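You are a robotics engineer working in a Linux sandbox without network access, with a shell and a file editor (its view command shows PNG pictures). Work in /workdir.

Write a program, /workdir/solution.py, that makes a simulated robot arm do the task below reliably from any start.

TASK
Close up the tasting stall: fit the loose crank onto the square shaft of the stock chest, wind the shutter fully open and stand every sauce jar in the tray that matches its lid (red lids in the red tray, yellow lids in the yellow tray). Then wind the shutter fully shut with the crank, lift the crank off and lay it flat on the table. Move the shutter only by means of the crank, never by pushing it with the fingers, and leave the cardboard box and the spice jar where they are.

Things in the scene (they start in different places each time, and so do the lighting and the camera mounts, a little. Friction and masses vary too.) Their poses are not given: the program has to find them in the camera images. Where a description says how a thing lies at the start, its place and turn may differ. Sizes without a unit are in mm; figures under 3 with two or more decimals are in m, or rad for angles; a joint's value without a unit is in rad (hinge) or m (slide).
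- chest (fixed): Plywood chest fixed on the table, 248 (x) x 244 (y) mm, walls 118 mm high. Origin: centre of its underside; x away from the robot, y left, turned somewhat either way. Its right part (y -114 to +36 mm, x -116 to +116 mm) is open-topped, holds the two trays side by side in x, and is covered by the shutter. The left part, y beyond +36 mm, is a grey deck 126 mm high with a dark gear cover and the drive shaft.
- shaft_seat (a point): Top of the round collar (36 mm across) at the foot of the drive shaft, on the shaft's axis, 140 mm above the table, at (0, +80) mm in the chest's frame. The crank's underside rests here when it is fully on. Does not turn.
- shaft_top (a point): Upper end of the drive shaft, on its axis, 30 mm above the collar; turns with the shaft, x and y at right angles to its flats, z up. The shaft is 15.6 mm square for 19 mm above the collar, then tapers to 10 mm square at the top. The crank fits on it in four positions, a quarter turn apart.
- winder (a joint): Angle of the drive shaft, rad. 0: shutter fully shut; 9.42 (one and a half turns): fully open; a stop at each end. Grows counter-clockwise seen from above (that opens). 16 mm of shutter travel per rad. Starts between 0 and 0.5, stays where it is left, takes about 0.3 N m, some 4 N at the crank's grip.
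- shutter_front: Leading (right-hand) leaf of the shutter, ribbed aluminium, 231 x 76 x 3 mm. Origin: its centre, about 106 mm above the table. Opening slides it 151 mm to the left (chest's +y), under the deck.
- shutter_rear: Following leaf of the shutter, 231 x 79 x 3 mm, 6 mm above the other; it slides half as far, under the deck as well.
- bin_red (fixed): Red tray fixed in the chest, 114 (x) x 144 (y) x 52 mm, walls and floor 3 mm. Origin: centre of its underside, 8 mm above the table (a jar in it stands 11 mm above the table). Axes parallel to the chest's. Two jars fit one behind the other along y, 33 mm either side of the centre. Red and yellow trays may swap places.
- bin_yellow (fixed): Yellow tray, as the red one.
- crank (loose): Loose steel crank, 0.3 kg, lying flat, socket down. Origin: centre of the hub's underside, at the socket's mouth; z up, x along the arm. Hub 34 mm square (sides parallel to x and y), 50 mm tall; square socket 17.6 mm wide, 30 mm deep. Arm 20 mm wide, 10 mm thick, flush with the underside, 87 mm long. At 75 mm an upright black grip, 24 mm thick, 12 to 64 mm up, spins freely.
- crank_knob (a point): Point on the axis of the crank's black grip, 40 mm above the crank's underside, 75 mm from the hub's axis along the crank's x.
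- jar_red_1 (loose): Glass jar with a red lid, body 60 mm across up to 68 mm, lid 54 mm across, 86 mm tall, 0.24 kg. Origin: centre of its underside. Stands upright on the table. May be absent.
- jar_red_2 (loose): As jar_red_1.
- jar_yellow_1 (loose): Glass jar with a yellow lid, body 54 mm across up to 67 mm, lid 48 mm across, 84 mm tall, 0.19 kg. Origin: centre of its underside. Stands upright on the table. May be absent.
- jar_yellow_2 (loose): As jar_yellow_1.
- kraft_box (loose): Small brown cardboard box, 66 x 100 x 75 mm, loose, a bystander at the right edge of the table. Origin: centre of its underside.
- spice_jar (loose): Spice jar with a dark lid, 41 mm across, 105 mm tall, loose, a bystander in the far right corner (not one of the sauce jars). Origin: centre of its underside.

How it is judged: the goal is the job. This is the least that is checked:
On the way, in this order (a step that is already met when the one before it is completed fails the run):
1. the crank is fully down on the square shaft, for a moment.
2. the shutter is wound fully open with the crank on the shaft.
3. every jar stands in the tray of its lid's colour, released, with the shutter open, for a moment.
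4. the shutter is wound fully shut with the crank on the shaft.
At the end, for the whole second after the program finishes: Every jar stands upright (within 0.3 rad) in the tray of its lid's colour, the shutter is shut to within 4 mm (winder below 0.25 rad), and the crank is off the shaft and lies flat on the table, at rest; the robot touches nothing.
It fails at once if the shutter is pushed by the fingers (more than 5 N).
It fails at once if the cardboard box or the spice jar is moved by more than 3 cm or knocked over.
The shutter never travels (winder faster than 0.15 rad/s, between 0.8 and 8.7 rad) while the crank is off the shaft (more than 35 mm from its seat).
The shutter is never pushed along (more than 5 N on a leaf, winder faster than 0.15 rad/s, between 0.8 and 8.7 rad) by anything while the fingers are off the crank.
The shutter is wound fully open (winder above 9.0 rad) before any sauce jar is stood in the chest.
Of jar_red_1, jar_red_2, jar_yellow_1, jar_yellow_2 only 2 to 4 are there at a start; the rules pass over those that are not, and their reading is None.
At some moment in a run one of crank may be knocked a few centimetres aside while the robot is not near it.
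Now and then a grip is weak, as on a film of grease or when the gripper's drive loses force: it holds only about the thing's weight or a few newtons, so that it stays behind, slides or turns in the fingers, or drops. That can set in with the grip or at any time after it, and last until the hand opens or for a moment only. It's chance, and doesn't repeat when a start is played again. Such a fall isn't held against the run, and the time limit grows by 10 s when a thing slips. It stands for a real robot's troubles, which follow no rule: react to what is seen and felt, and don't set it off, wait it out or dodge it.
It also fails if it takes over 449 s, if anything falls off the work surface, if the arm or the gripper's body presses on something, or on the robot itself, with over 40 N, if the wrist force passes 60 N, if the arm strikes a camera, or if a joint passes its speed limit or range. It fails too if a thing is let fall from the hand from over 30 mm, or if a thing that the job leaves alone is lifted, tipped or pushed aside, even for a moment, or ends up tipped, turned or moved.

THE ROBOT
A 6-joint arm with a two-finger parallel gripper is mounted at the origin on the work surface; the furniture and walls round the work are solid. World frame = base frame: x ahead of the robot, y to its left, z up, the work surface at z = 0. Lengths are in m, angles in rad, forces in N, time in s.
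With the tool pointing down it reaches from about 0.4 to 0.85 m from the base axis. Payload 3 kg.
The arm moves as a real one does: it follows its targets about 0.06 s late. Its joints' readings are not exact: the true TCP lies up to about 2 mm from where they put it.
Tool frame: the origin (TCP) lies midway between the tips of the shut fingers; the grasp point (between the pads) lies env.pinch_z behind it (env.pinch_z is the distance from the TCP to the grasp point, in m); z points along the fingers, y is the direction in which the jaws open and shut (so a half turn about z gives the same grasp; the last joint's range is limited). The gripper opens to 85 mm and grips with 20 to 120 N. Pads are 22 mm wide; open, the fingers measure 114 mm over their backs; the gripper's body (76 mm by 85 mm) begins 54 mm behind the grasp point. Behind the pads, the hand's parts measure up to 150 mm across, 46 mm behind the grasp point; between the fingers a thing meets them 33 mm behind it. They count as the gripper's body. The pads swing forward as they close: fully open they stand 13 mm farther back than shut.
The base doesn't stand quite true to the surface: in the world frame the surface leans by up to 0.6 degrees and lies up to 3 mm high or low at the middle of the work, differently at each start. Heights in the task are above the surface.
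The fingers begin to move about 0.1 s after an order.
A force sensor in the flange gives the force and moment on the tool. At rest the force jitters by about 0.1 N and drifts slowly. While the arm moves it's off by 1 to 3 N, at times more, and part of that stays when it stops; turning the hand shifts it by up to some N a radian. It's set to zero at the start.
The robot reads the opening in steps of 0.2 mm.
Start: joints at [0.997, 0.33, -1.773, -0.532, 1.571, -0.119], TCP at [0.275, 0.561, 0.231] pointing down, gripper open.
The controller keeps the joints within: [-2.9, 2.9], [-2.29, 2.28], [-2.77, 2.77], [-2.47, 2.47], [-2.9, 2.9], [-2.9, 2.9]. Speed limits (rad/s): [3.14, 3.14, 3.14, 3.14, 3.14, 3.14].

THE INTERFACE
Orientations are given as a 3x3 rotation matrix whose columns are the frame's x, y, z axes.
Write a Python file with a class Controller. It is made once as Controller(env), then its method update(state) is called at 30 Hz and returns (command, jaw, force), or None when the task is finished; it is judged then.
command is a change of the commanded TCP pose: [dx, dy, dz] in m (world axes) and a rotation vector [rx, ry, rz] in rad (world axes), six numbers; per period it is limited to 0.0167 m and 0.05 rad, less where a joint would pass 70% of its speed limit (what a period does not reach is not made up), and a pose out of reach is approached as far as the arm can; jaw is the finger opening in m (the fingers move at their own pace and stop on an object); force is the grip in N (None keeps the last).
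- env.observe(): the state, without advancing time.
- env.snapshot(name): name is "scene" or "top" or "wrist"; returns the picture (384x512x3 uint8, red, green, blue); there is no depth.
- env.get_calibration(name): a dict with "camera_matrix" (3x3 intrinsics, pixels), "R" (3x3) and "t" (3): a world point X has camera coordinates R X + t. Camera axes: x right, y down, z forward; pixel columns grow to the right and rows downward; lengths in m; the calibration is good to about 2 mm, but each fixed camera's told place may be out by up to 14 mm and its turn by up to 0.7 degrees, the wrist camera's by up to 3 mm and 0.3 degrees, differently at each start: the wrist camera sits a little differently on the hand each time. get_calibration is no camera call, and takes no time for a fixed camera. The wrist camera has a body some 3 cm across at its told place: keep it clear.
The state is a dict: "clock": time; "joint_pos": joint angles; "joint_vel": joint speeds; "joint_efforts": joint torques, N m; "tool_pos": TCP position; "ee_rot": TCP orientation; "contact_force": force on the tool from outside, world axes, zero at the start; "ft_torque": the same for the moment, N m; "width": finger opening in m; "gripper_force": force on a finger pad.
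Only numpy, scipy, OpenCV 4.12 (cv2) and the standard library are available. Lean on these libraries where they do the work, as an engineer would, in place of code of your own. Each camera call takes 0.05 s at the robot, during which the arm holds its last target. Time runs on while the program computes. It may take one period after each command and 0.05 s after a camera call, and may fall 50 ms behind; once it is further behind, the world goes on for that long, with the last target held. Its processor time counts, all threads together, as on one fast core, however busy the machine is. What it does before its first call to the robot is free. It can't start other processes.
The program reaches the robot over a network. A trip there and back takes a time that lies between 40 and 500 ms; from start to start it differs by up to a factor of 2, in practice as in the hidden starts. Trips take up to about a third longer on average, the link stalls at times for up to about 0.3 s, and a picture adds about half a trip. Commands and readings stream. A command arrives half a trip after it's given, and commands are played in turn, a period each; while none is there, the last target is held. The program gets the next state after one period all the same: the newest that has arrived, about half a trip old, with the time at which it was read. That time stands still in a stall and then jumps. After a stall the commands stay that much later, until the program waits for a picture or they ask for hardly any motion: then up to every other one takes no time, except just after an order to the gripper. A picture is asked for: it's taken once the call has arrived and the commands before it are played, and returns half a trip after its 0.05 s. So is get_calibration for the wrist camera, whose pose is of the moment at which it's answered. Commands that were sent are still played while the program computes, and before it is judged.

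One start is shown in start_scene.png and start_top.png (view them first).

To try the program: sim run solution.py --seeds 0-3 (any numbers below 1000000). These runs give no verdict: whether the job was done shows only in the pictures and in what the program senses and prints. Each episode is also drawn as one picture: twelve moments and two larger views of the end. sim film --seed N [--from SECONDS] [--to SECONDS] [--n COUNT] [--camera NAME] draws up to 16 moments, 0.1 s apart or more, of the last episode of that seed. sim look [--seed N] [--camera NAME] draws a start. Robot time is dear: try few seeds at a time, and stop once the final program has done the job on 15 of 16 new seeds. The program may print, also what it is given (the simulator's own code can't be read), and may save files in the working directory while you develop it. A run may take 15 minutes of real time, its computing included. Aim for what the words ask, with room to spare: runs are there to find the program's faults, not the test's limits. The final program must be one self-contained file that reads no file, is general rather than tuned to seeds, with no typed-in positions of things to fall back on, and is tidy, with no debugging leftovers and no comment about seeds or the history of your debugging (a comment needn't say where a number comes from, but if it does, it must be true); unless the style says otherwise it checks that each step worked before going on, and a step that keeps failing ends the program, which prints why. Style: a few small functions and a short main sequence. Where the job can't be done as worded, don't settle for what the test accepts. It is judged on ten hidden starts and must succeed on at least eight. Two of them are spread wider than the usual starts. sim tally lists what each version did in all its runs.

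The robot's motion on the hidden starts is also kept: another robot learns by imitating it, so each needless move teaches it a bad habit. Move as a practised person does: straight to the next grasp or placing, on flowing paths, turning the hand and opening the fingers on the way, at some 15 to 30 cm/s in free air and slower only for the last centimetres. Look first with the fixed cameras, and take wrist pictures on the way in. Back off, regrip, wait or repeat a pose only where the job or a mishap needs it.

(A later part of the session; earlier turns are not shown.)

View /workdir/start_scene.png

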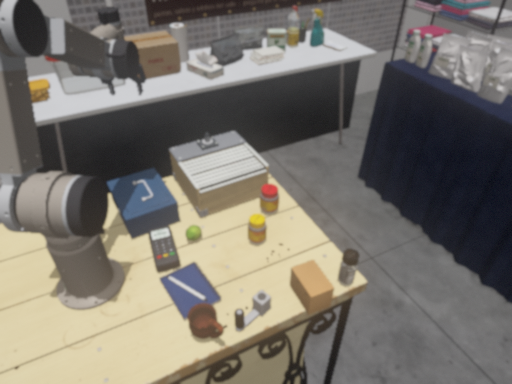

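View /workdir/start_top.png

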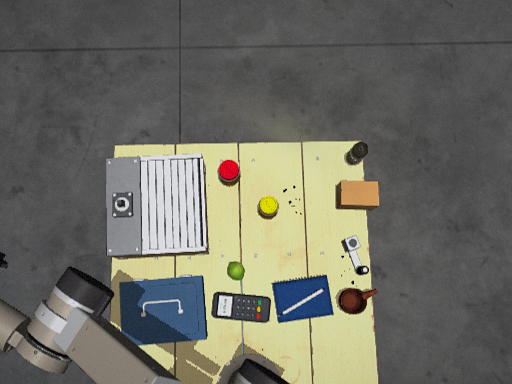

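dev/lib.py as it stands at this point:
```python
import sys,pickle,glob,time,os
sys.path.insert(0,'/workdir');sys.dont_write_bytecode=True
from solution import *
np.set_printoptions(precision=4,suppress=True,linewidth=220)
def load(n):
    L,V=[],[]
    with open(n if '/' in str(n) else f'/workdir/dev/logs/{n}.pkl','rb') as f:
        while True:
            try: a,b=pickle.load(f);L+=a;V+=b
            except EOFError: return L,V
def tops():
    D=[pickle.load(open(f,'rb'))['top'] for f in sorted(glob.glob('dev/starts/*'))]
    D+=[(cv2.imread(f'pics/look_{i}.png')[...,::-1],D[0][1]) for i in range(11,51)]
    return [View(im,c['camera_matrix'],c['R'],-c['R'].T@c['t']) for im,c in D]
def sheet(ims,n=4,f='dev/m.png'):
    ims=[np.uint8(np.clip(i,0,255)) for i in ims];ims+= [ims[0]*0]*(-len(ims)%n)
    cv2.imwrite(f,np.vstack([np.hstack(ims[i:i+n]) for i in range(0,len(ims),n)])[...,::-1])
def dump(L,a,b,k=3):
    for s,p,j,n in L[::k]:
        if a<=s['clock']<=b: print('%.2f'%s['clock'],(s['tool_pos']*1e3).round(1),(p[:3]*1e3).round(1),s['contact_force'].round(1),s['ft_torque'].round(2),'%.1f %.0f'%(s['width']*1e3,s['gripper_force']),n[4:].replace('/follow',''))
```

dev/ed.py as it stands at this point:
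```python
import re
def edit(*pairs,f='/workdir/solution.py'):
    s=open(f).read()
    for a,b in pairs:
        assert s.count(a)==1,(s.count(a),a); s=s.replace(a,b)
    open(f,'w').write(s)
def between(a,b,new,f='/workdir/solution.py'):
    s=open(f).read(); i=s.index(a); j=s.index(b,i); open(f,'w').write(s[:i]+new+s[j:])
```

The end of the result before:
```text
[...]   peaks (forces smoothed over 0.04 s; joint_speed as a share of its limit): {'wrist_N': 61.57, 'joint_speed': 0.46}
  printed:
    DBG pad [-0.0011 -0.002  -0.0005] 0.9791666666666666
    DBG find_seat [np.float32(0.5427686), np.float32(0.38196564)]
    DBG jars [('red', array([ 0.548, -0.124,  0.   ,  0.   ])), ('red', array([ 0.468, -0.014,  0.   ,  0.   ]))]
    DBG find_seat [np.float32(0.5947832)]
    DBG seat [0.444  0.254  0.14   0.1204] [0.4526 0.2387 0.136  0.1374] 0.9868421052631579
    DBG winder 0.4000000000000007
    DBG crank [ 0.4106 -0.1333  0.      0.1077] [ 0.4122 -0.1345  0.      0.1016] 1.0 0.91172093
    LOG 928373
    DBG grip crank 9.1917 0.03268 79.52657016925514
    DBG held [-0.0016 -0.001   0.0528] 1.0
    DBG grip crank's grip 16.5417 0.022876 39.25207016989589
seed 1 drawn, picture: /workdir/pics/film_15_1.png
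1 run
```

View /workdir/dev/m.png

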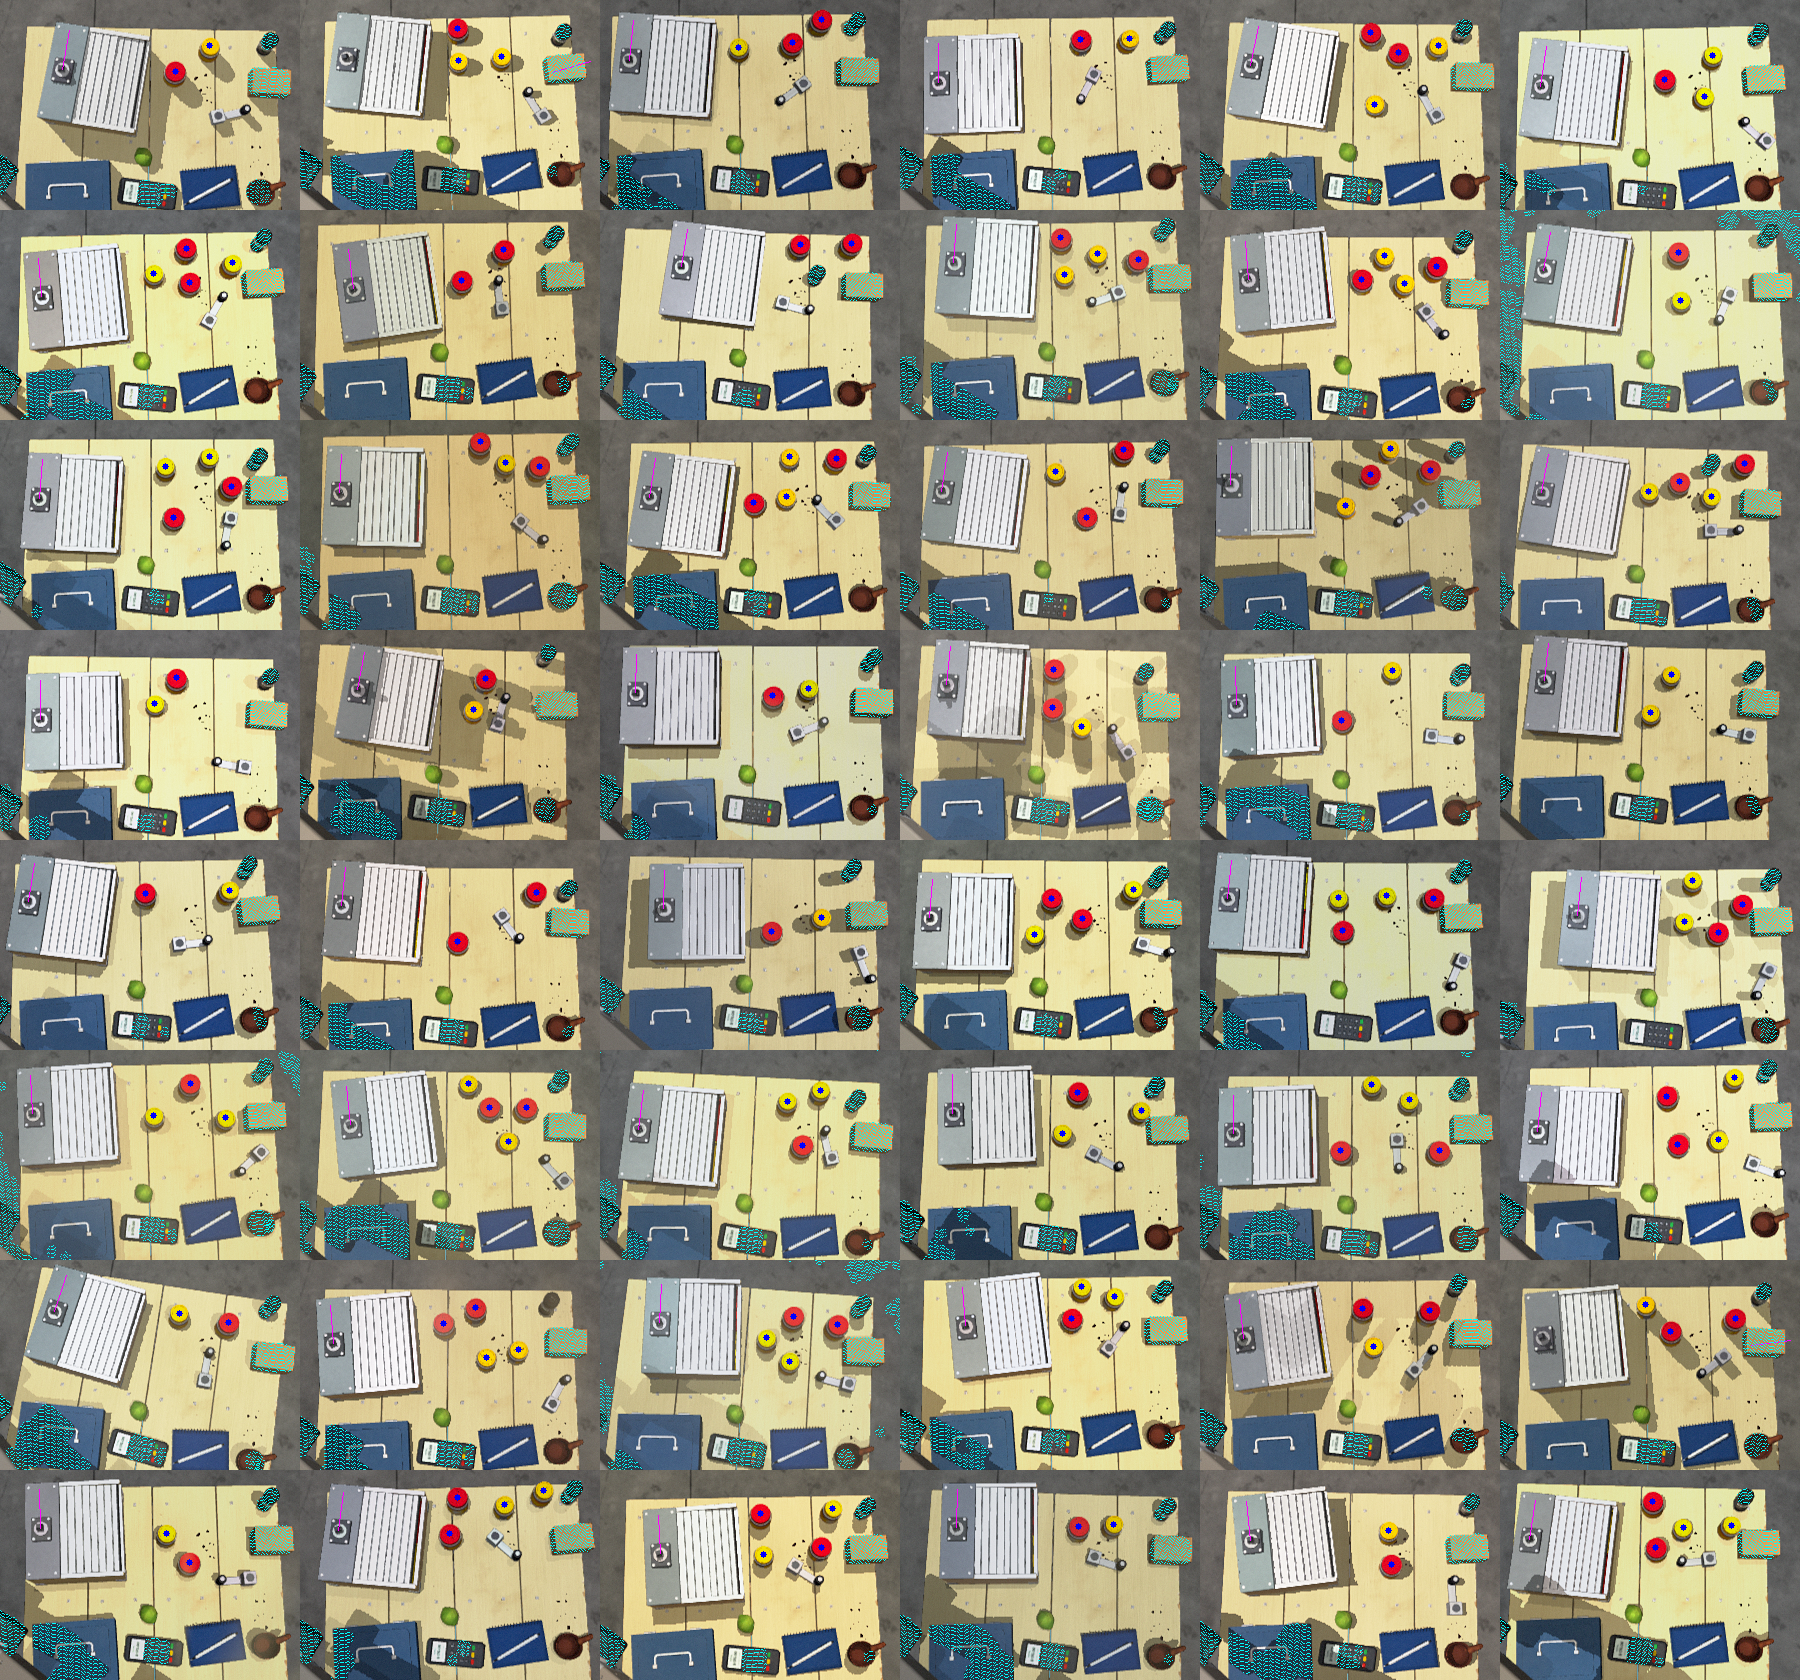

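```bash
cd /workdir; PYTHONPATH=dev python3 -c "
from lib import *
L,V=load(928373);dump(L,7,20,2)
sheet([cv2.resize(v[0],None,fx=2,fy=2,interpolation=cv2.INTER_CUBIC) for v in V[2:]],2)"; sim film --seed 1 --from 13 --to 18.8 --n 12 --camera wrist
```

View /workdir/dev/m.png

```text
picture: /workdir/pics/part_0_1.png
Traceback (most recent call last):
  File "<string>", line 2, in <module>
    from lib import *
  File "/workdir/dev/lib.py", line 3, in <module>
    from solution import *
  File "/workdir/solution.py", line 6, in <module>
    import cv2
ModuleNotFoundError: No module named 'cv2'
```

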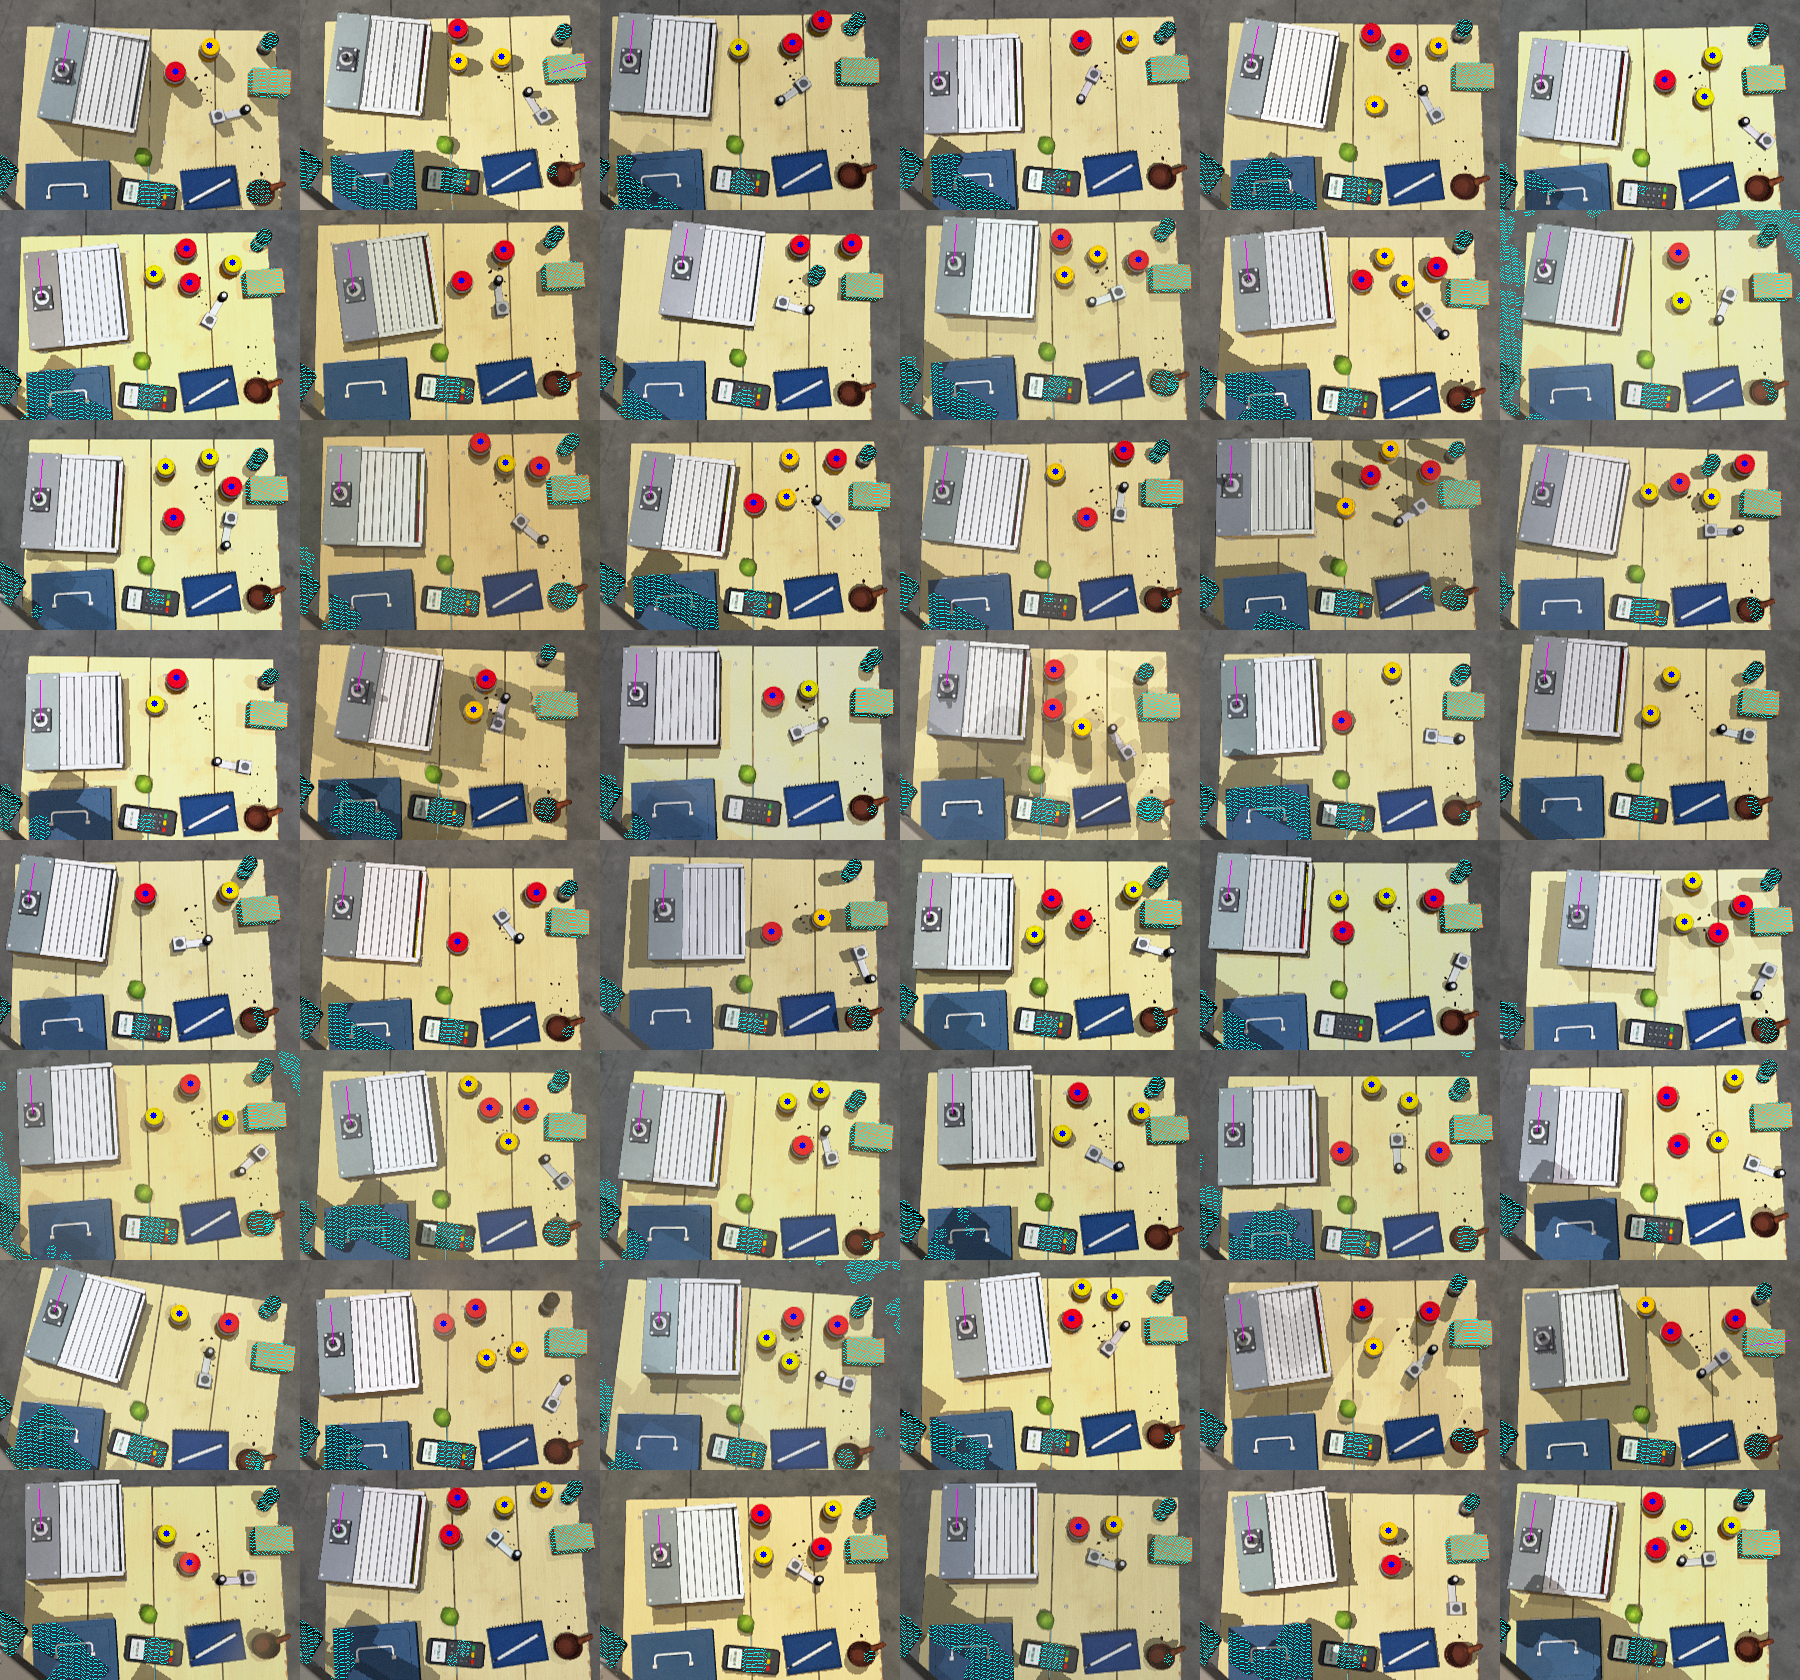

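```bash
cd /workdir; cat > dev/x <<'E'
#!/bin/bash
cd /workdir; python3 -c "import sys;sys.path.insert(0,'dev')
from lib import *
from ed import *
$1"
E
chmod +x dev/x; sed -i 's/%150==0/%10==0/; s/<=150/<=10/; s/>150/>10/' dev/tail.py; dev/x "
L,V=load(928373);dump(L,7,20,2)
sheet([cv2.resize(v[0],None,fx=1.5,fy=1.5,interpolation=cv2.INTER_CUBIC) for v in V[2:]],2)"
```

View /workdir/dev/m.png

View /workdir/pics/part_0_1.png

```text
7.12 [ 395.3 -144.8  170.6] [ 395.4 -144.8  169.4] [-3.7  0.3  0.4] [ 0.    0.01 -0.01] 48.0 0 pick_crank/move
7.17 [ 395.3 -144.8  170.6] [ 396.1 -144.3  166.9] [-3.7  0.3  0.1] [ 0.01  0.01 -0.  ] 48.0 0 pick_crank/move
7.24 [ 395.4 -144.9  170.6] [ 397.8 -143.3  161.4] [-3.7  0.2 -0.1] [ 0.    0.01 -0.01] 48.0 0 pick_crank/move
7.33 [ 395.4 -144.8  170.6] [ 400.6 -141.6  152.1] [-3.7  0.1  0.1] [-0.    0.01 -0.01] 48.0 0 pick_crank/move
7.39 [ 395.4 -144.8  170.6] [ 404.  -139.5  139.9] [-3.9  0.   0.1] [ 0.    0.01 -0.01] 48.0 0 pick_crank/move
7.46 [ 395.3 -144.8  170.5] [ 407.4 -137.5  126.7] [-3.8 -0.   0.5] [ 0.    0.01 -0.01] 48.0 0 pick_crank/move
7.53 [ 395.4 -144.8  170.3] [ 410.  -135.9  114.3] [-4.6  0.1  0. ] [ 0.01  0.02 -0.01] 48.0 0 pick_crank/move
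7.59 [ 396.4 -145.4  169.9] [ 411.5 -135.   103.7] [-4.6  0.   0.1] [ 0.02  0.04 -0.01] 48.0 0 pick_crank/move
7.66 [ 398.7 -146.7  168.1] [ 412.1 -134.6   94.7] [-5.7 -1.2  0.8] [ 0.    0.06 -0.02] 48.0 0 pick_crank/move
7.71 [ 401.2 -147.3  164.6] [ 412.2 -134.6   86.4] [-4.  -0.7  2.1] [-0.03  0.01 -0.02] 48.0 0 pick_crank/move
7.78 [ 404.7 -145.9  153.9] [ 412.2 -134.5   78.4] [-5.  -2.1  2. ] [ 0.    0.02 -0.02] 48.0 0 pick_crank/move
7.86 [ 407.8 -144.1  142. ] [ 412.2 -134.5   70.4] [-5.2 -0.3  0.6] [-0.    0.02 -0.03] 48.0 0 pick_crank/move
7.92 [ 411.  -142.4  129.7] [ 412.2 -134.5   62.5] [-4.7 -1.3  1.4] [ 0.   -0.   -0.02] 48.0 0 pick_crank/move
7.99 [ 413.4 -141.   117.4] [ 412.2 -134.5   54.7] [-4.6  0.4  1.7] [ 0.01  0.   -0.02] 48.0 0 pick_crank/move
8.04 [ 414.5 -140.3  109.2] [ 412.2 -134.5   47.3] [-5.3  0.1 -0.6] [ 0.01 -0.   -0.02] 48.0 0 pick_crank/move
8.07 [ 415.  -140.   104.3] [ 412.2 -134.5   40.7] [-5.3  1.3  0.8] [ 0.01 -0.   -0.  ] 48.0 0 pick_crank/move
8.18 [ 415.5 -139.6   90.1] [ 412.2 -134.5   35. ] [-4.2 -0.4 -0.1] [ 0.    0.01 -0.02] 48.0 0 pick_crank/move
8.26 [ 415.7 -139.6   81. ] [ 412.2 -134.5   30.5] [-5.  -1.   0.3] [ 0.01  0.01 -0.03] 48.0 0 pick_crank/move
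8.33 [ 415.7 -139.7   71.9] [ 412.2 -134.5   27.3] [-4.5 -0.5  0.5] [ 0.01  0.01 -0.01] 48.0 0 pick_crank/move
8.38 [ 415.7 -139.7   65.8] [ 412.2 -134.5   25.4] [-4.5  0.1  1.4] [ 0.01  0.01 -0.01] 48.0 0 pick_crank/move
8.46 [ 415.7 -139.7   57. ] [ 412.2 -134.5   24.4] [-4.3 -0.2  0.1] [-0.    0.01 -0.02] 48.0 0 pick_crank/move
8.52 [ 415.7 -139.7   50.5] [ 412.2 -134.5   24.1] [-5.1  0.1  0.2] [-0.    0.01 -0.02] 48.0 0 pick_crank/move
8.58 [ 415.5 -139.6   43.7] [ 412.2 -134.5   24. ] [-4.1  0.5 -0.4] [-0.    0.01 -0.03] 48.0 0 pick_crank/move
8.64 [ 415.2 -139.4   38.4] [ 412.2 -134.5   24. ] [-4.9 -0.4  0. ] [-0.    0.01 -0.03] 48.0 0 pick_crank/grip/wait
8.68 [ 414.8 -139.2   35.1] [ 412.2 -134.5   24. ] [-4.  -0.3 -0.7] [-0.    0.01 -0.02] 48.0 0 pick_crank/grip/wait
8.77 [ 414.2 -138.9   30.1] [ 412.2 -134.5   24. ] [-3.6 -0.2 -0. ] [-0.    0.02 -0.  ] 48.0 0 pick_crank/grip/wait
8.84 [ 414.  -138.    27.3] [ 412.2 -134.5   24. ] [-4.2 -1.1  0.8] [-0.    0.   -0.02] 48.0 0 pick_crank/grip/wait
8.89 [ 414.  -137.4   26.3] [ 412.2 -134.5   24. ] [-4.6 -0.8  0.2] [ 0.01  0.01 -0.02] 48.0 0 pick_crank/grip/wait
8.96 [ 414.1 -136.8   25.7] [ 412.2 -134.5   24. ] [-4.9 -0.2 -0.2] [-0.    0.02 -0.02] 48.0 0 pick_crank/grip/wait
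9.06 [ 413.7 -135.8   25.3] [ 412.2 -134.5   24. ] [-3.8 -0.6 -0.1] [-0.01  0.02 -0.02] 48.0 0 pick_crank/grip/wait
9.12 [ 413.3 -135.3   25.1] [ 412.2 -134.5   24. ] [-4.5 -0.8  0.4] [ 0.    0.01 -0.03] 40.9 0 pick_crank/grip/wait
9.19 [ 413.4 -135.2   25.3] [ 412.2 -134.5   24. ] [-3.6 -0.9 16.6] [ 0.1  0.2 -0. ] 32.7 80 fit_crank/move
9.26 [ 413.4 -135.1   25.3] [ 412.2 -134.5   24.3] [-4.3 -1.3  3.3] [-0.15  0.11 -0.02] 32.7 79 fit_crank/move
9.31 [ 413.5 -135.1   25.4] [ 412.2 -134.5   25.5] [-4.4 -1.1  3. ] [-0.14  0.14 -0.02] 32.7 79 fit_crank/move
9.38 [ 413.4 -135.    25.3] [ 412.2 -134.5   28.2] [-4.6 -1.8  3.2] [-0.14  0.14 -0.03] 32.7 79 fit_crank/move
9.46 [ 413.3 -134.9   25.3] [ 412.2 -134.5   33.5] [-1.6 -2.2 11.4] [-0.24 -0.38 -0.04] 32.7 80 fit_crank/move
9.52 [ 413.3 -134.9   25.3] [ 412.2 -134.5   41.9] [-1.7 -2.5 12.3] [-0.3  -0.36 -0.05] 32.7 80 fit_crank/move
9.58 [ 413.3 -134.9   25.3] [ 412.2 -134.5   53.7] [-1.8 -2.7 12.1] [-0.31 -0.36 -0.04] 32.7 80 fit_crank/move
9.67 [ 413.3 -135.    25.3] [ 412.2 -134.5   68.3] [-1.6 -2.5 12.1] [-0.3  -0.37 -0.04] 32.7 80 fit_crank/move
9.71 [ 413.3 -134.9   25.3] [ 412.2 -134.5   84.9] [-1.6 -2.5 12.1] [-0.32 -0.37 -0.04] 32.7 80 fit_crank/move
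9.79 [ 412.6 -134.6   25.6] [ 412.2 -134.5  102.5] [-4.6 -1.3 -2.7] [ 0.01  0.08 -0.03] 32.7 80 fit_crank/move
9.84 [ 411.8 -134.1   26.9] [ 412.3 -133.8  120.1] [-4.3 -0.7 -3.7] [ 0.02  0.1  -0.02] 32.7 80 fit_crank/move
9.93 [ 411.6 -134.    33.8] [ 412.5 -131.4  136.5] [-4.6 -0.4 -4.5] [-0.    0.07 -0.01] 32.7 80 fit_crank/move
10.00 [ 411.7 -134.1   44.3] [ 413.1 -125.9  151.1] [-3.1  0.5 -4.3] [ 0.    0.07 -0.01] 32.7 80 fit_crank/move
10.05 [ 411.6 -134.    53.5] [ 414.1 -116.7  163.3] [-1.5  0.1 -2.4] [-0.03  0.02 -0.01] 32.7 80 fit_crank/move
10.12 [ 409.7 -133.    69. ] [ 415.5 -104.1  173.4] [-2.7 -1.  -2.1] [-0.04  0.01 -0.03] 32.7 80 fit_crank/move
10.18 [ 408.1 -132.2   82.3] [417.1 -89.2 182.1] [-4.6  1.  -1.9] [ 0.03  0.13 -0.01] 32.7 80 fit_crank/move
10.26 [ 408.1 -132.   101.7] [418.8 -73.3 190. ] [-2.7 -1.3 -0.9] [-0.    0.05 -0.02] 32.7 80 fit_crank/move
10.33 [ 408.6 -130.8  120.9] [420.6 -57.2 197.6] [-2.8 -1.9 -3.6] [-0.05  0.08 -0.01] 32.7 80 fit_crank/move
10.39 [ 409.1 -128.   134.7] [422.4 -40.8 204.1] [-3.7 -1.7 -2.7] [-0.1   0.07 -0.03] 32.7 80 fit_crank/move
10.44 [ 409.7 -123.7  145.4] [424.2 -24.1 209. ] [-4.4 -2.  -0.6] [-0.12  0.08 -0.02] 32.7 80 fit_crank/move
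10.51 [ 410.8 -114.8  157.7] [426.   -7.  211.9] [-2.9 -3.5 -3.4] [-0.12  0.08 -0.03] 32.7 80 fit_crank/move
10.54 [ 411.4 -109.1  162.9] [427.9  10.5 213.1] [-4.6 -2.9 -4.3] [-0.1   0.09 -0.03] 32.7 80 fit_crank/move
10.63 [413.6 -90.  175.4] [429.8  28.3 213. ] [-3.7 -1.3 -4.1] [-0.04  0.05 -0.03] 32.7 80 fit_crank/move
10.68 [414.6 -80.4 180.4] [431.8  46.2 212.4] [-5.2 -2.1 -2.8] [-0.03  0.07 -0.03] 32.7 80 fit_crank/move
10.78 [417.5 -54.5 192.5] [433.7  64.  211.7] [-3.1  2.1 -3.6] [-0.01  0.05 -0.01] 32.7 80 fit_crank/move
10.85 [419.4 -38.2 198.8] [435.6  81.9 211. ] [-5.5  1.  -1. ] [-0.02  0.06 -0.02] 32.7 80 fit_crank/move
10.92 [421.3 -21.6 203.5] [437.6  99.8 210.3] [-2.7  0.1 -1.3] [-0.02  0.06 -0.01] 32.7 80 fit_crank/move
10.99 [423.4  -2.5 206.6] [439.5 117.7 209.6] [-2.6 -2.  -2.7] [-0.02  0.03 -0.01] 32.7 80 fit_crank/move
11.06 [425.4  14.9 209.2] [441.5 135.6 209. ] [-6.1 -0.7 -0.2] [-0.01  0.03 -0.01] 32.7 80 fit_crank/move
11.12 [427.   32.6 209.7] [443.4 153.5 208.3] [-2.9 -0.8 -2.9] [-0.02  0.03 -0.02] 32.7 80 fit_crank/move
11.20 [427.8  52.6 208. ] [445.3 171.3 207.6] [-4.3 -0.7 -2.1] [-0.02  0.07 -0.03] 32.7 80 fit_crank/move
11.24 [428.6  63.6 207.2] [447.2 189.  206.9] [-3.4  0.9 -2.6] [-0.01  0.08 -0.01] 32.7 80 fit_crank/move
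11.29 [430.2  76.9 206.8] [449.  205.5 206.3] [-3.5  0.2 -2.6] [-0.02  0.05 -0.01] 32.7 80 fit_crank/move
11.38 [432.9 101.2 206. ] [450.5 219.4 205.7] [-3.  -0.9 -1.7] [-0.01  0.04 -0.01] 32.7 80 fit_crank/move
11.45 [434.8 118.8 205.4] [451.6 229.4 205.4] [-2.3 -1.9 -3.5] [-0.01  0.03 -0.01] 32.7 80 fit_crank/move
11.49 [436.  129.8 205. ] [452.3 235.4 205.1] [-2.6 -1.5 -3.9] [-0.01  0.04 -0.01] 32.7 80 fit_crank/move
11.58 [438.7 154.2 204. ] [452.5 238.  205. ] [-3.8 -0.2 -2.5] [-0.01  0.04 -0.  ] 32.7 80 fit_crank/move
11.66 [441.  174.  203.4] [452.6 238.7 205. ] [-3.8 -2.5 -3. ] [-0.01  0.04 -0.01] 32.7 80 fit_crank/move
11.72 [442.6 189.2 202.8] [452.6 238.7 205. ] [-2.1 -2.5 -2.3] [ 0.03  0.04 -0.  ] 32.7 80 fit_crank/move
11.78 [444.2 203.3 202.3] [452.6 238.7 205. ] [-2.6 -0.5 -2.9] [ 0.05  0.04 -0.01] 32.7 80 fit_crank/wrist_view/wait
11.87 [446.  220.8 201.6] [452.6 238.7 205. ] [-3.4 -0.2 -2.5] [ 0.04  0.05 -0.01] 32.7 80 fit_crank/wrist_view/wait
11.93 [447.5 228.  202.1] [452.6 238.7 205. ] [-1.8 -0.5 -2. ] [ 0.05  0.04 -0.01] 32.7 80 fit_crank/wrist_view/wait
11.97 [448.8 232.3 202.7] [452.6 238.7 205. ] [-1.1 -1.3 -2.7] [ 0.08  0.03 -0.01] 32.7 80 fit_crank/wrist_view/wait
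12.05 [450.4 237.  203.5] [452.6 238.7 205. ] [-1.7 -0.7 -2.7] [ 0.04  0.03 -0.01] 32.7 80 fit_crank/wrist_view/wait
12.10 [451.  238.1 203.9] [452.6 238.7 205. ] [-1.8 -0.3 -3.5] [ 0.01  0.04 -0.  ] 32.7 80 fit_crank/wrist_view/wait
12.74 [452.7 238.9 205.5] [452.6 238.7 204.9] [-2.9 -0.8 -2. ] [-0.02  0.04  0.  ] 32.7 80 fit_crank/move
12.82 [452.7 238.9 205.5] [452.6 238.7 204.2] [-3.  -0.3 -2.2] [-0.02  0.05  0.  ] 32.7 80 fit_crank/move
12.86 [452.8 239.  205.6] [452.6 238.7 202.5] [-3.1 -0.5 -2.2] [-0.02  0.05  0.01] 32.7 80 fit_crank/move
12.94 [452.8 238.9 205.6] [452.6 238.7 200.3] [-2.8 -0.6 -2.3] [-0.02  0.05  0.01] 32.7 80 fit_crank/move
13.01 [452.8 239.  205.6] [452.6 238.7 198. ] [-3.  -0.8 -2.3] [-0.03  0.05  0.  ] 32.7 80 fit_crank/move
13.06 [452.8 238.9 205.6] [452.6 238.7 195.7] [-3.  -0.8 -2.2] [-0.02  0.05  0.  ] 32.7 80 fit_crank/move
13.14 [452.8 238.9 205.5] [452.6 238.7 193.3] [-2.8 -0.6 -2. ] [-0.02  0.04  0.  ] 32.7 80 fit_crank/move
13.22 [453.1 239.1 205.5] [452.6 238.7 191. ] [-2.4 -1.  -1.8] [-0.02  0.04 -0.  ] 32.7 80 fit_crank/move
13.26 [453.3 239.2 205.4] [452.6 238.7 188.7] [-2.6 -0.1 -2.4] [-0.03  0.06  0.  ] 32.7 80 fit_crank/move
13.32 [454.  239.4 205.1] [452.6 238.7 186.3] [-2.3  0.1 -2.4] [-0.02  0.07  0.  ] 32.7 80 fit_crank/move
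13.42 [455.9 240.  204.2] [452.6 238.7 184. ] [-2.3 -0.8 -1.9] [ 0.02 -0.01 -0.  ] 32.7 80 fit_crank/move
13.48 [455.4 239.9 201.2] [452.6 238.7 181.7] [-2.8 -0.9 -2.4] [-0.02  0.06  0.  ] 32.7 80 fit_crank/move
13.55 [454.6 239.6 197.9] [452.6 238.7 179.3] [-2.1 -0.1 -2.5] [-0.03  0.07  0.01] 32.7 80 fit_crank/move
13.61 [454.1 239.4 195.4] [452.6 238.7 177. ] [-2.1 -1.1 -2.9] [-0.03  0.06  0.  ] 32.7 80 fit_crank/move
13.68 [453.7 239.3 192.6] [452.6 238.7 174.7] [-1.9 -0.8 -2.5] [-0.02  0.05 -0.  ] 32.7 80 fit_crank/move
13.70 [453.7 239.3 191.7] [452.6 238.7 172.3] [-2.4 -0.7 -3.7] [-0.03  0.06  0.01] 32.7 80 fit_crank/move
13.80 [453.3 239.1 187.8] [452.6 238.7 170. ] [-1.5 -1.3 -3.2] [-0.03  0.06 -0.  ] 32.7 80 fit_crank/move
13.88 [453.2 239.1 184.7] [452.6 238.7 167.7] [-0.6 -0.1 -2.2] [ 0.18 -0.27 -0.  ] 32.7 79 fit_crank/move
13.95 [453.4 239.2 182.6] [452.6 238.7 165.3] [ 0.3  1.5 -1.9] [ 0.38 -0.63 -0.  ] 32.7 80 fit_crank/move
14.02 [453.5 239.2 180.3] [452.6 238.7 163.1] [ 2.9  1.8 -2.1] [ 0.62 -1.03 -0.01] 32.7 80 fit_crank/move
14.08 [453.4 239.2 178. ] [452.6 238.7 161.3] [ 3.5  2.7 -1.2] [ 0.66 -1.1  -0.02] 32.7 80 fit_crank/move
14.12 [453.5 239.2 176.6] [452.6 238.7 160.3] [ 3.   2.8 -1.5] [ 0.66 -1.09 -0.02] 32.7 80 fit_crank/move
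14.22 [453.4 239.2 173.3] [452.6 238.7 160. ] [ 3.3  2.4 -1.4] [ 0.64 -1.06 -0.02] 32.7 80 fit_crank/move
14.28 [453.4 239.2 171. ] [452.6 238.7 160. ] [ 1.9  2.5 -1.2] [ 0.63 -1.05 -0.02] 32.7 80 fit_crank/release/wait
14.32 [453.5 239.2 169.5] [452.6 238.7 160. ] [ 2.3  2.6 -1.2] [ 0.62 -1.03 -0.02] 32.7 80 fit_crank/release/wait
14.42 [453.5 239.2 166.4] [452.6 238.7 160. ] [ 2.3  2.4 -2.1] [ 0.61 -1.01 -0.01] 32.7 80 fit_crank/release/wait
14.48 [453.5 239.2 164.2] [452.6 238.7 160. ] [ 0.8  1.4 15.1] [ 0.51 -0.74 -0.03] 32.7 82 fit_crank/release/wait
14.54 [454.5 239.6 164.1] [452.6 238.7 160. ] [-6.9 -1.5 25.8] [-0.16  1.32  0.04] 32.7 83 fit_crank/release/wait
14.62 [455.3 239.8 164.1] [452.6 238.7 160. ] [-7.7 -2.  30.7] [-0.24  1.57  0.05] 32.7 84 fit_crank/release/wait
14.65 [455.4 239.9 164.1] [452.6 238.7 160. ] [-7.8 -2.5 31.6] [-0.24  1.61  0.05] 32.7 84 fit_crank/release/wait
14.75 [455.1 239.8 163.6] [452.6 238.7 160. ] [-1.5 -0.8  0.7] [-0.02 -0.01  0.01] 35.1 0 slide_to_knob/move
14.82 [454.  239.4 161.9] [452.9 238.9 160. ] [-2.4 -0.8 -0.1] [-0.01  0.02  0.  ] 44.7 0 slide_to_knob/move
14.88 [453.8 239.3 161.6] [453.9 239.5 160. ] [-2.1 -0.   0.3] [0.   0.   0.02] 48.0 0 slide_to_knob/move
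14.91 [453.7 239.3 161.6] [456.1 240.8 160. ] [-2.5 -0.1  0.3] [-0.    0.01  0.01] 48.0 0 slide_to_knob/move
14.97 [453.7 239.3 161.5] [460.  243.1 160. ] [-2.4 -0.   0.2] [0.   0.01 0.01] 48.0 0 slide_to_knob/move
15.07 [453.7 239.3 161.5] [465.3 246.3 160. ] [-2.2  0.   0.2] [0.   0.01 0.  ] 48.0 0 slide_to_knob/move
15.15 [453.7 239.3 161.4] [471.6 250.  160. ] [-2.5 -0.4  0.1] [0.   0.01 0.01] 48.0 0 slide_to_knob/move
15.21 [453.7 239.3 161.5] [478.4 254.1 160. ] [-2.6 -0.5  0.2] [0.   0.01 0.01] 48.0 0 slide_to_knob/move
15.28 [453.2 239.1 160.6] [485.3 258.2 160. ] [-2.7  0.1 -0.2] [-0.01  0.01  0.02] 48.0 0 slide_to_knob/move
15.35 [452.6 238.8 158.9] [492.1 262.3 160. ] [-1.4 -1.1  1. ] [-0.01  0.   -0.01] 48.0 0 slide_to_knob/move
15.41 [453.2 239.1 157.5] [498.9 266.3 160. ] [-2.2 -1.3  0. ] [-0.05  0.03  0.  ] 48.0 0 slide_to_knob/move
15.46 [456.1 240.8 157.8] [505.1 270.  160. ] [-3.1 -1.6  0.1] [-0.03  0.04 -0.01] 48.0 0 slide_to_knob/move
15.53 [461.7 244.  158.6] [510.2 273.1 160. ] [-3.5  0.1  0.3] [-0.01  0.03  0.  ] 48.0 0 slide_to_knob/move
15.62 [470.5 249.3 159.1] [513.9 275.2 160. ] [-3.5 -1.1 -0.2] [-0.    0.03 -0.  ] 48.0 0 slide_to_knob/move
15.68 [477.2 253.3 159.1] [516.  276.5 160. ] [-3.   0.2 -1.4] [0.   0.02 0.01] 48.0 0 slide_to_knob/move
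15.74 [483.2 256.9 159. ] [516.8 277.  160. ] [-3.   0.7 -1.1] [-0.    0.01  0.01] 48.0 0 slide_to_knob/move
15.82 [490.6 261.2 159. ] [517.  277.1 160. ] [-3.1 -0.6 -1.5] [-0.01  0.03  0.01] 48.0 0 slide_to_knob/move
15.88 [496.9 265.  159. ] [517.1 277.1 160. ] [-2.8 -0.7  0. ] [-0.    0.01  0.  ] 48.0 0 slide_to_knob/grip/wait
15.94 [502.4 268.2 159. ] [517.1 277.1 160. ] [-1.1 -1.5  0.2] [ 0.   -0.01 -0.02] 48.0 0 slide_to_knob/grip/wait
15.99 [506.6 270.8 159. ] [517.1 277.1 160. ] [-2.5 -1.3  0. ] [ 0.01 -0.01 -0.01] 48.0 0 slide_to_knob/grip/wait
16.07 [512.1 274.  159.2] [517.1 277.1 160. ] [-2.6 -1.7 -0.8] [ 0.   -0.02 -0.02] 48.0 0 slide_to_knob/grip/wait
16.15 [515.1 275.9 159.6] [517.1 277.1 160. ] [-2.3 -0.8 -0.4] [-0. -0. -0.] 48.0 0 slide_to_knob/grip/wait
16.22 [516.4 276.7 159.8] [517.1 277.1 160. ] [-2.9 -0.9  0.2] [ 0. -0. -0.] 48.0 0 slide_to_knob/grip/wait
16.27 [516.8 277.  160. ] [517.1 277.1 160. ] [-2.6 -0.1  0. ] [0.   0.01 0.  ] 48.0 0 slide_to_knob/grip/wait
16.31 [516.9 277.  160.1] [517.1 277.1 160. ] [-2.7 -0.3 -0. ] [-0.    0.01  0.  ] 48.0 0 slide_to_knob/grip/wait
16.42 [517.1 277.1 160.3] [517.1 277.1 160. ] [-2.6 -0.7 -0.2] [-0.    0.01 -0.  ] 38.5 0 slide_to_knob/grip/wait
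16.49 [517.1 277.2 160.3] [517.1 277.1 160. ] [-3.  -0.6  0.1] [-0.01  0.01 -0.  ] 27.2 0 slide_to_knob/grip/wait
16.54 [517.2 277.2 160.4] [517.  277.1 160. ] [-3.4 -1.2  0.8] [-0.08  0.15 -0.01] 22.9 39 wind
16.62 [517.1 277.2 160.3] [517.  277.2 160. ] [-3.4 -0.8  0.6] [-0.1  0.2 -0. ] 22.9 39 wind
16.68 [517.2 277.2 160.4] [516.6 277.8 160. ] [-3.6 -1.1  0.4] [-0.11  0.22  0.  ] 22.9 39 wind
16.74 [517.2 277.2 160.4] [515.8 279.1 160. ] [-3.6 -1.1  0.4] [-0.11  0.23 -0.  ] 22.9 39 wind
16.82 [517.2 277.2 160.4] [514.2 281.5 160. ] [-4.3 -1.4  0.4] [-0.13  0.27 -0.01] 22.9 39 wind
16.89 [517.2 277.2 160.4] [511.5 285.2 160. ] [-3.9 -1.3  0.1] [-0.15  0.28 -0.  ] 22.9 39 wind
16.95 [517.2 277.2 160.4] [507.6 289.8 160. ] [-4.5 -1.7  0.1] [-0.16  0.3  -0.01] 22.9 39 wind
16.99 [517.2 277.2 160.5] [502.2 295.  160. ] [-4.2 -1.6 -0.1] [-0.17  0.31 -0.01] 22.9 39 wind
17.07 [517.1 277.3 160.4] [495.7 300.1 160. ] [-4.  -2.3 -0.3] [-0.24  0.26 -0.  ] 22.9 39 wind
17.13 [516.7 278.1 160.4] [488.1 304.8 160. ] [-5.4 -2.2  0.2] [-0.41  0.48  0.  ] 22.9 39 wind
17.21 [515.7 279.9 160.4] [480.  308.5 160. ] [-9.  -5.3 -1.5] [-1.04  1.26 -0.  ] 22.9 39 wind
17.28 [513.7 283.1 160.1] [471.4 311.3 160. ] [-14.1 -13.9  -1.8] [-2.41  2.45 -0.04] 22.9 39 wind
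17.35 [511.3 286.7 159.9] [462.6 313.  160. ] [-21.2 -23.   -3. ] [-4.27  3.86 -0.07] 22.9 39 wind
17.42 [507.3 291.2 158.7] [453.6 313.7 160. ] [-12.8 -18.    7.4] [-3.56  2.22 -0.03] 22.9 41 wind
17.48 [501.5 296.3 158.3] [444.6 313.3 160. ] [ -5.3 -13.6  12. ] [-3.02  1.01  0.01] 22.9 41 wind
17.53 [496.5 300.2 158.5] [435.8 311.8 160. ] [ -4.2 -12.   12. ] [-3.06  0.72  0.01] 22.9 41 wind
17.62 [487.2 305.8 158.8] [427.1 309.3 160. ] [ -5.1 -11.2  11.8] [-2.97  0.27  0.02] 22.9 42 wind
17.67 [482.9 307.9 159. ] [418.9 305.7 160. ] [ -1.6 -12.5  13. ] [-3.03 -0.09  0.03] 22.9 42 wind
17.73 [475.9 310.4 159.3] [411.1 301.2 160. ] [ 0.7 -8.5 14. ] [-2.64 -0.52  0.03] 22.9 43 wind
17.81 [466.5 312.8 159.8] [403.9 295.8 160. ] [ 1.2 -7.2 14.7] [-2.25 -0.91  0.05] 22.9 43 wind
17.88 [456.6 313.8 160.3] [397.5 289.5 160. ] [ 3.5 -3.1 17.6] [-1.71 -1.22  0.06] 22.9 44 wind
17.95 [447.9 313.8 160.8] [391.8 282.5 160. ] [ 2.2  0.1 17. ] [-1.05 -1.39  0.07] 22.9 44 wind
18.00 [441.3 313.  161.1] [387.  274.9 160. ] [ 1.7  3.1 19.4] [-0.42 -1.4   0.06] 22.9 44 wind
```

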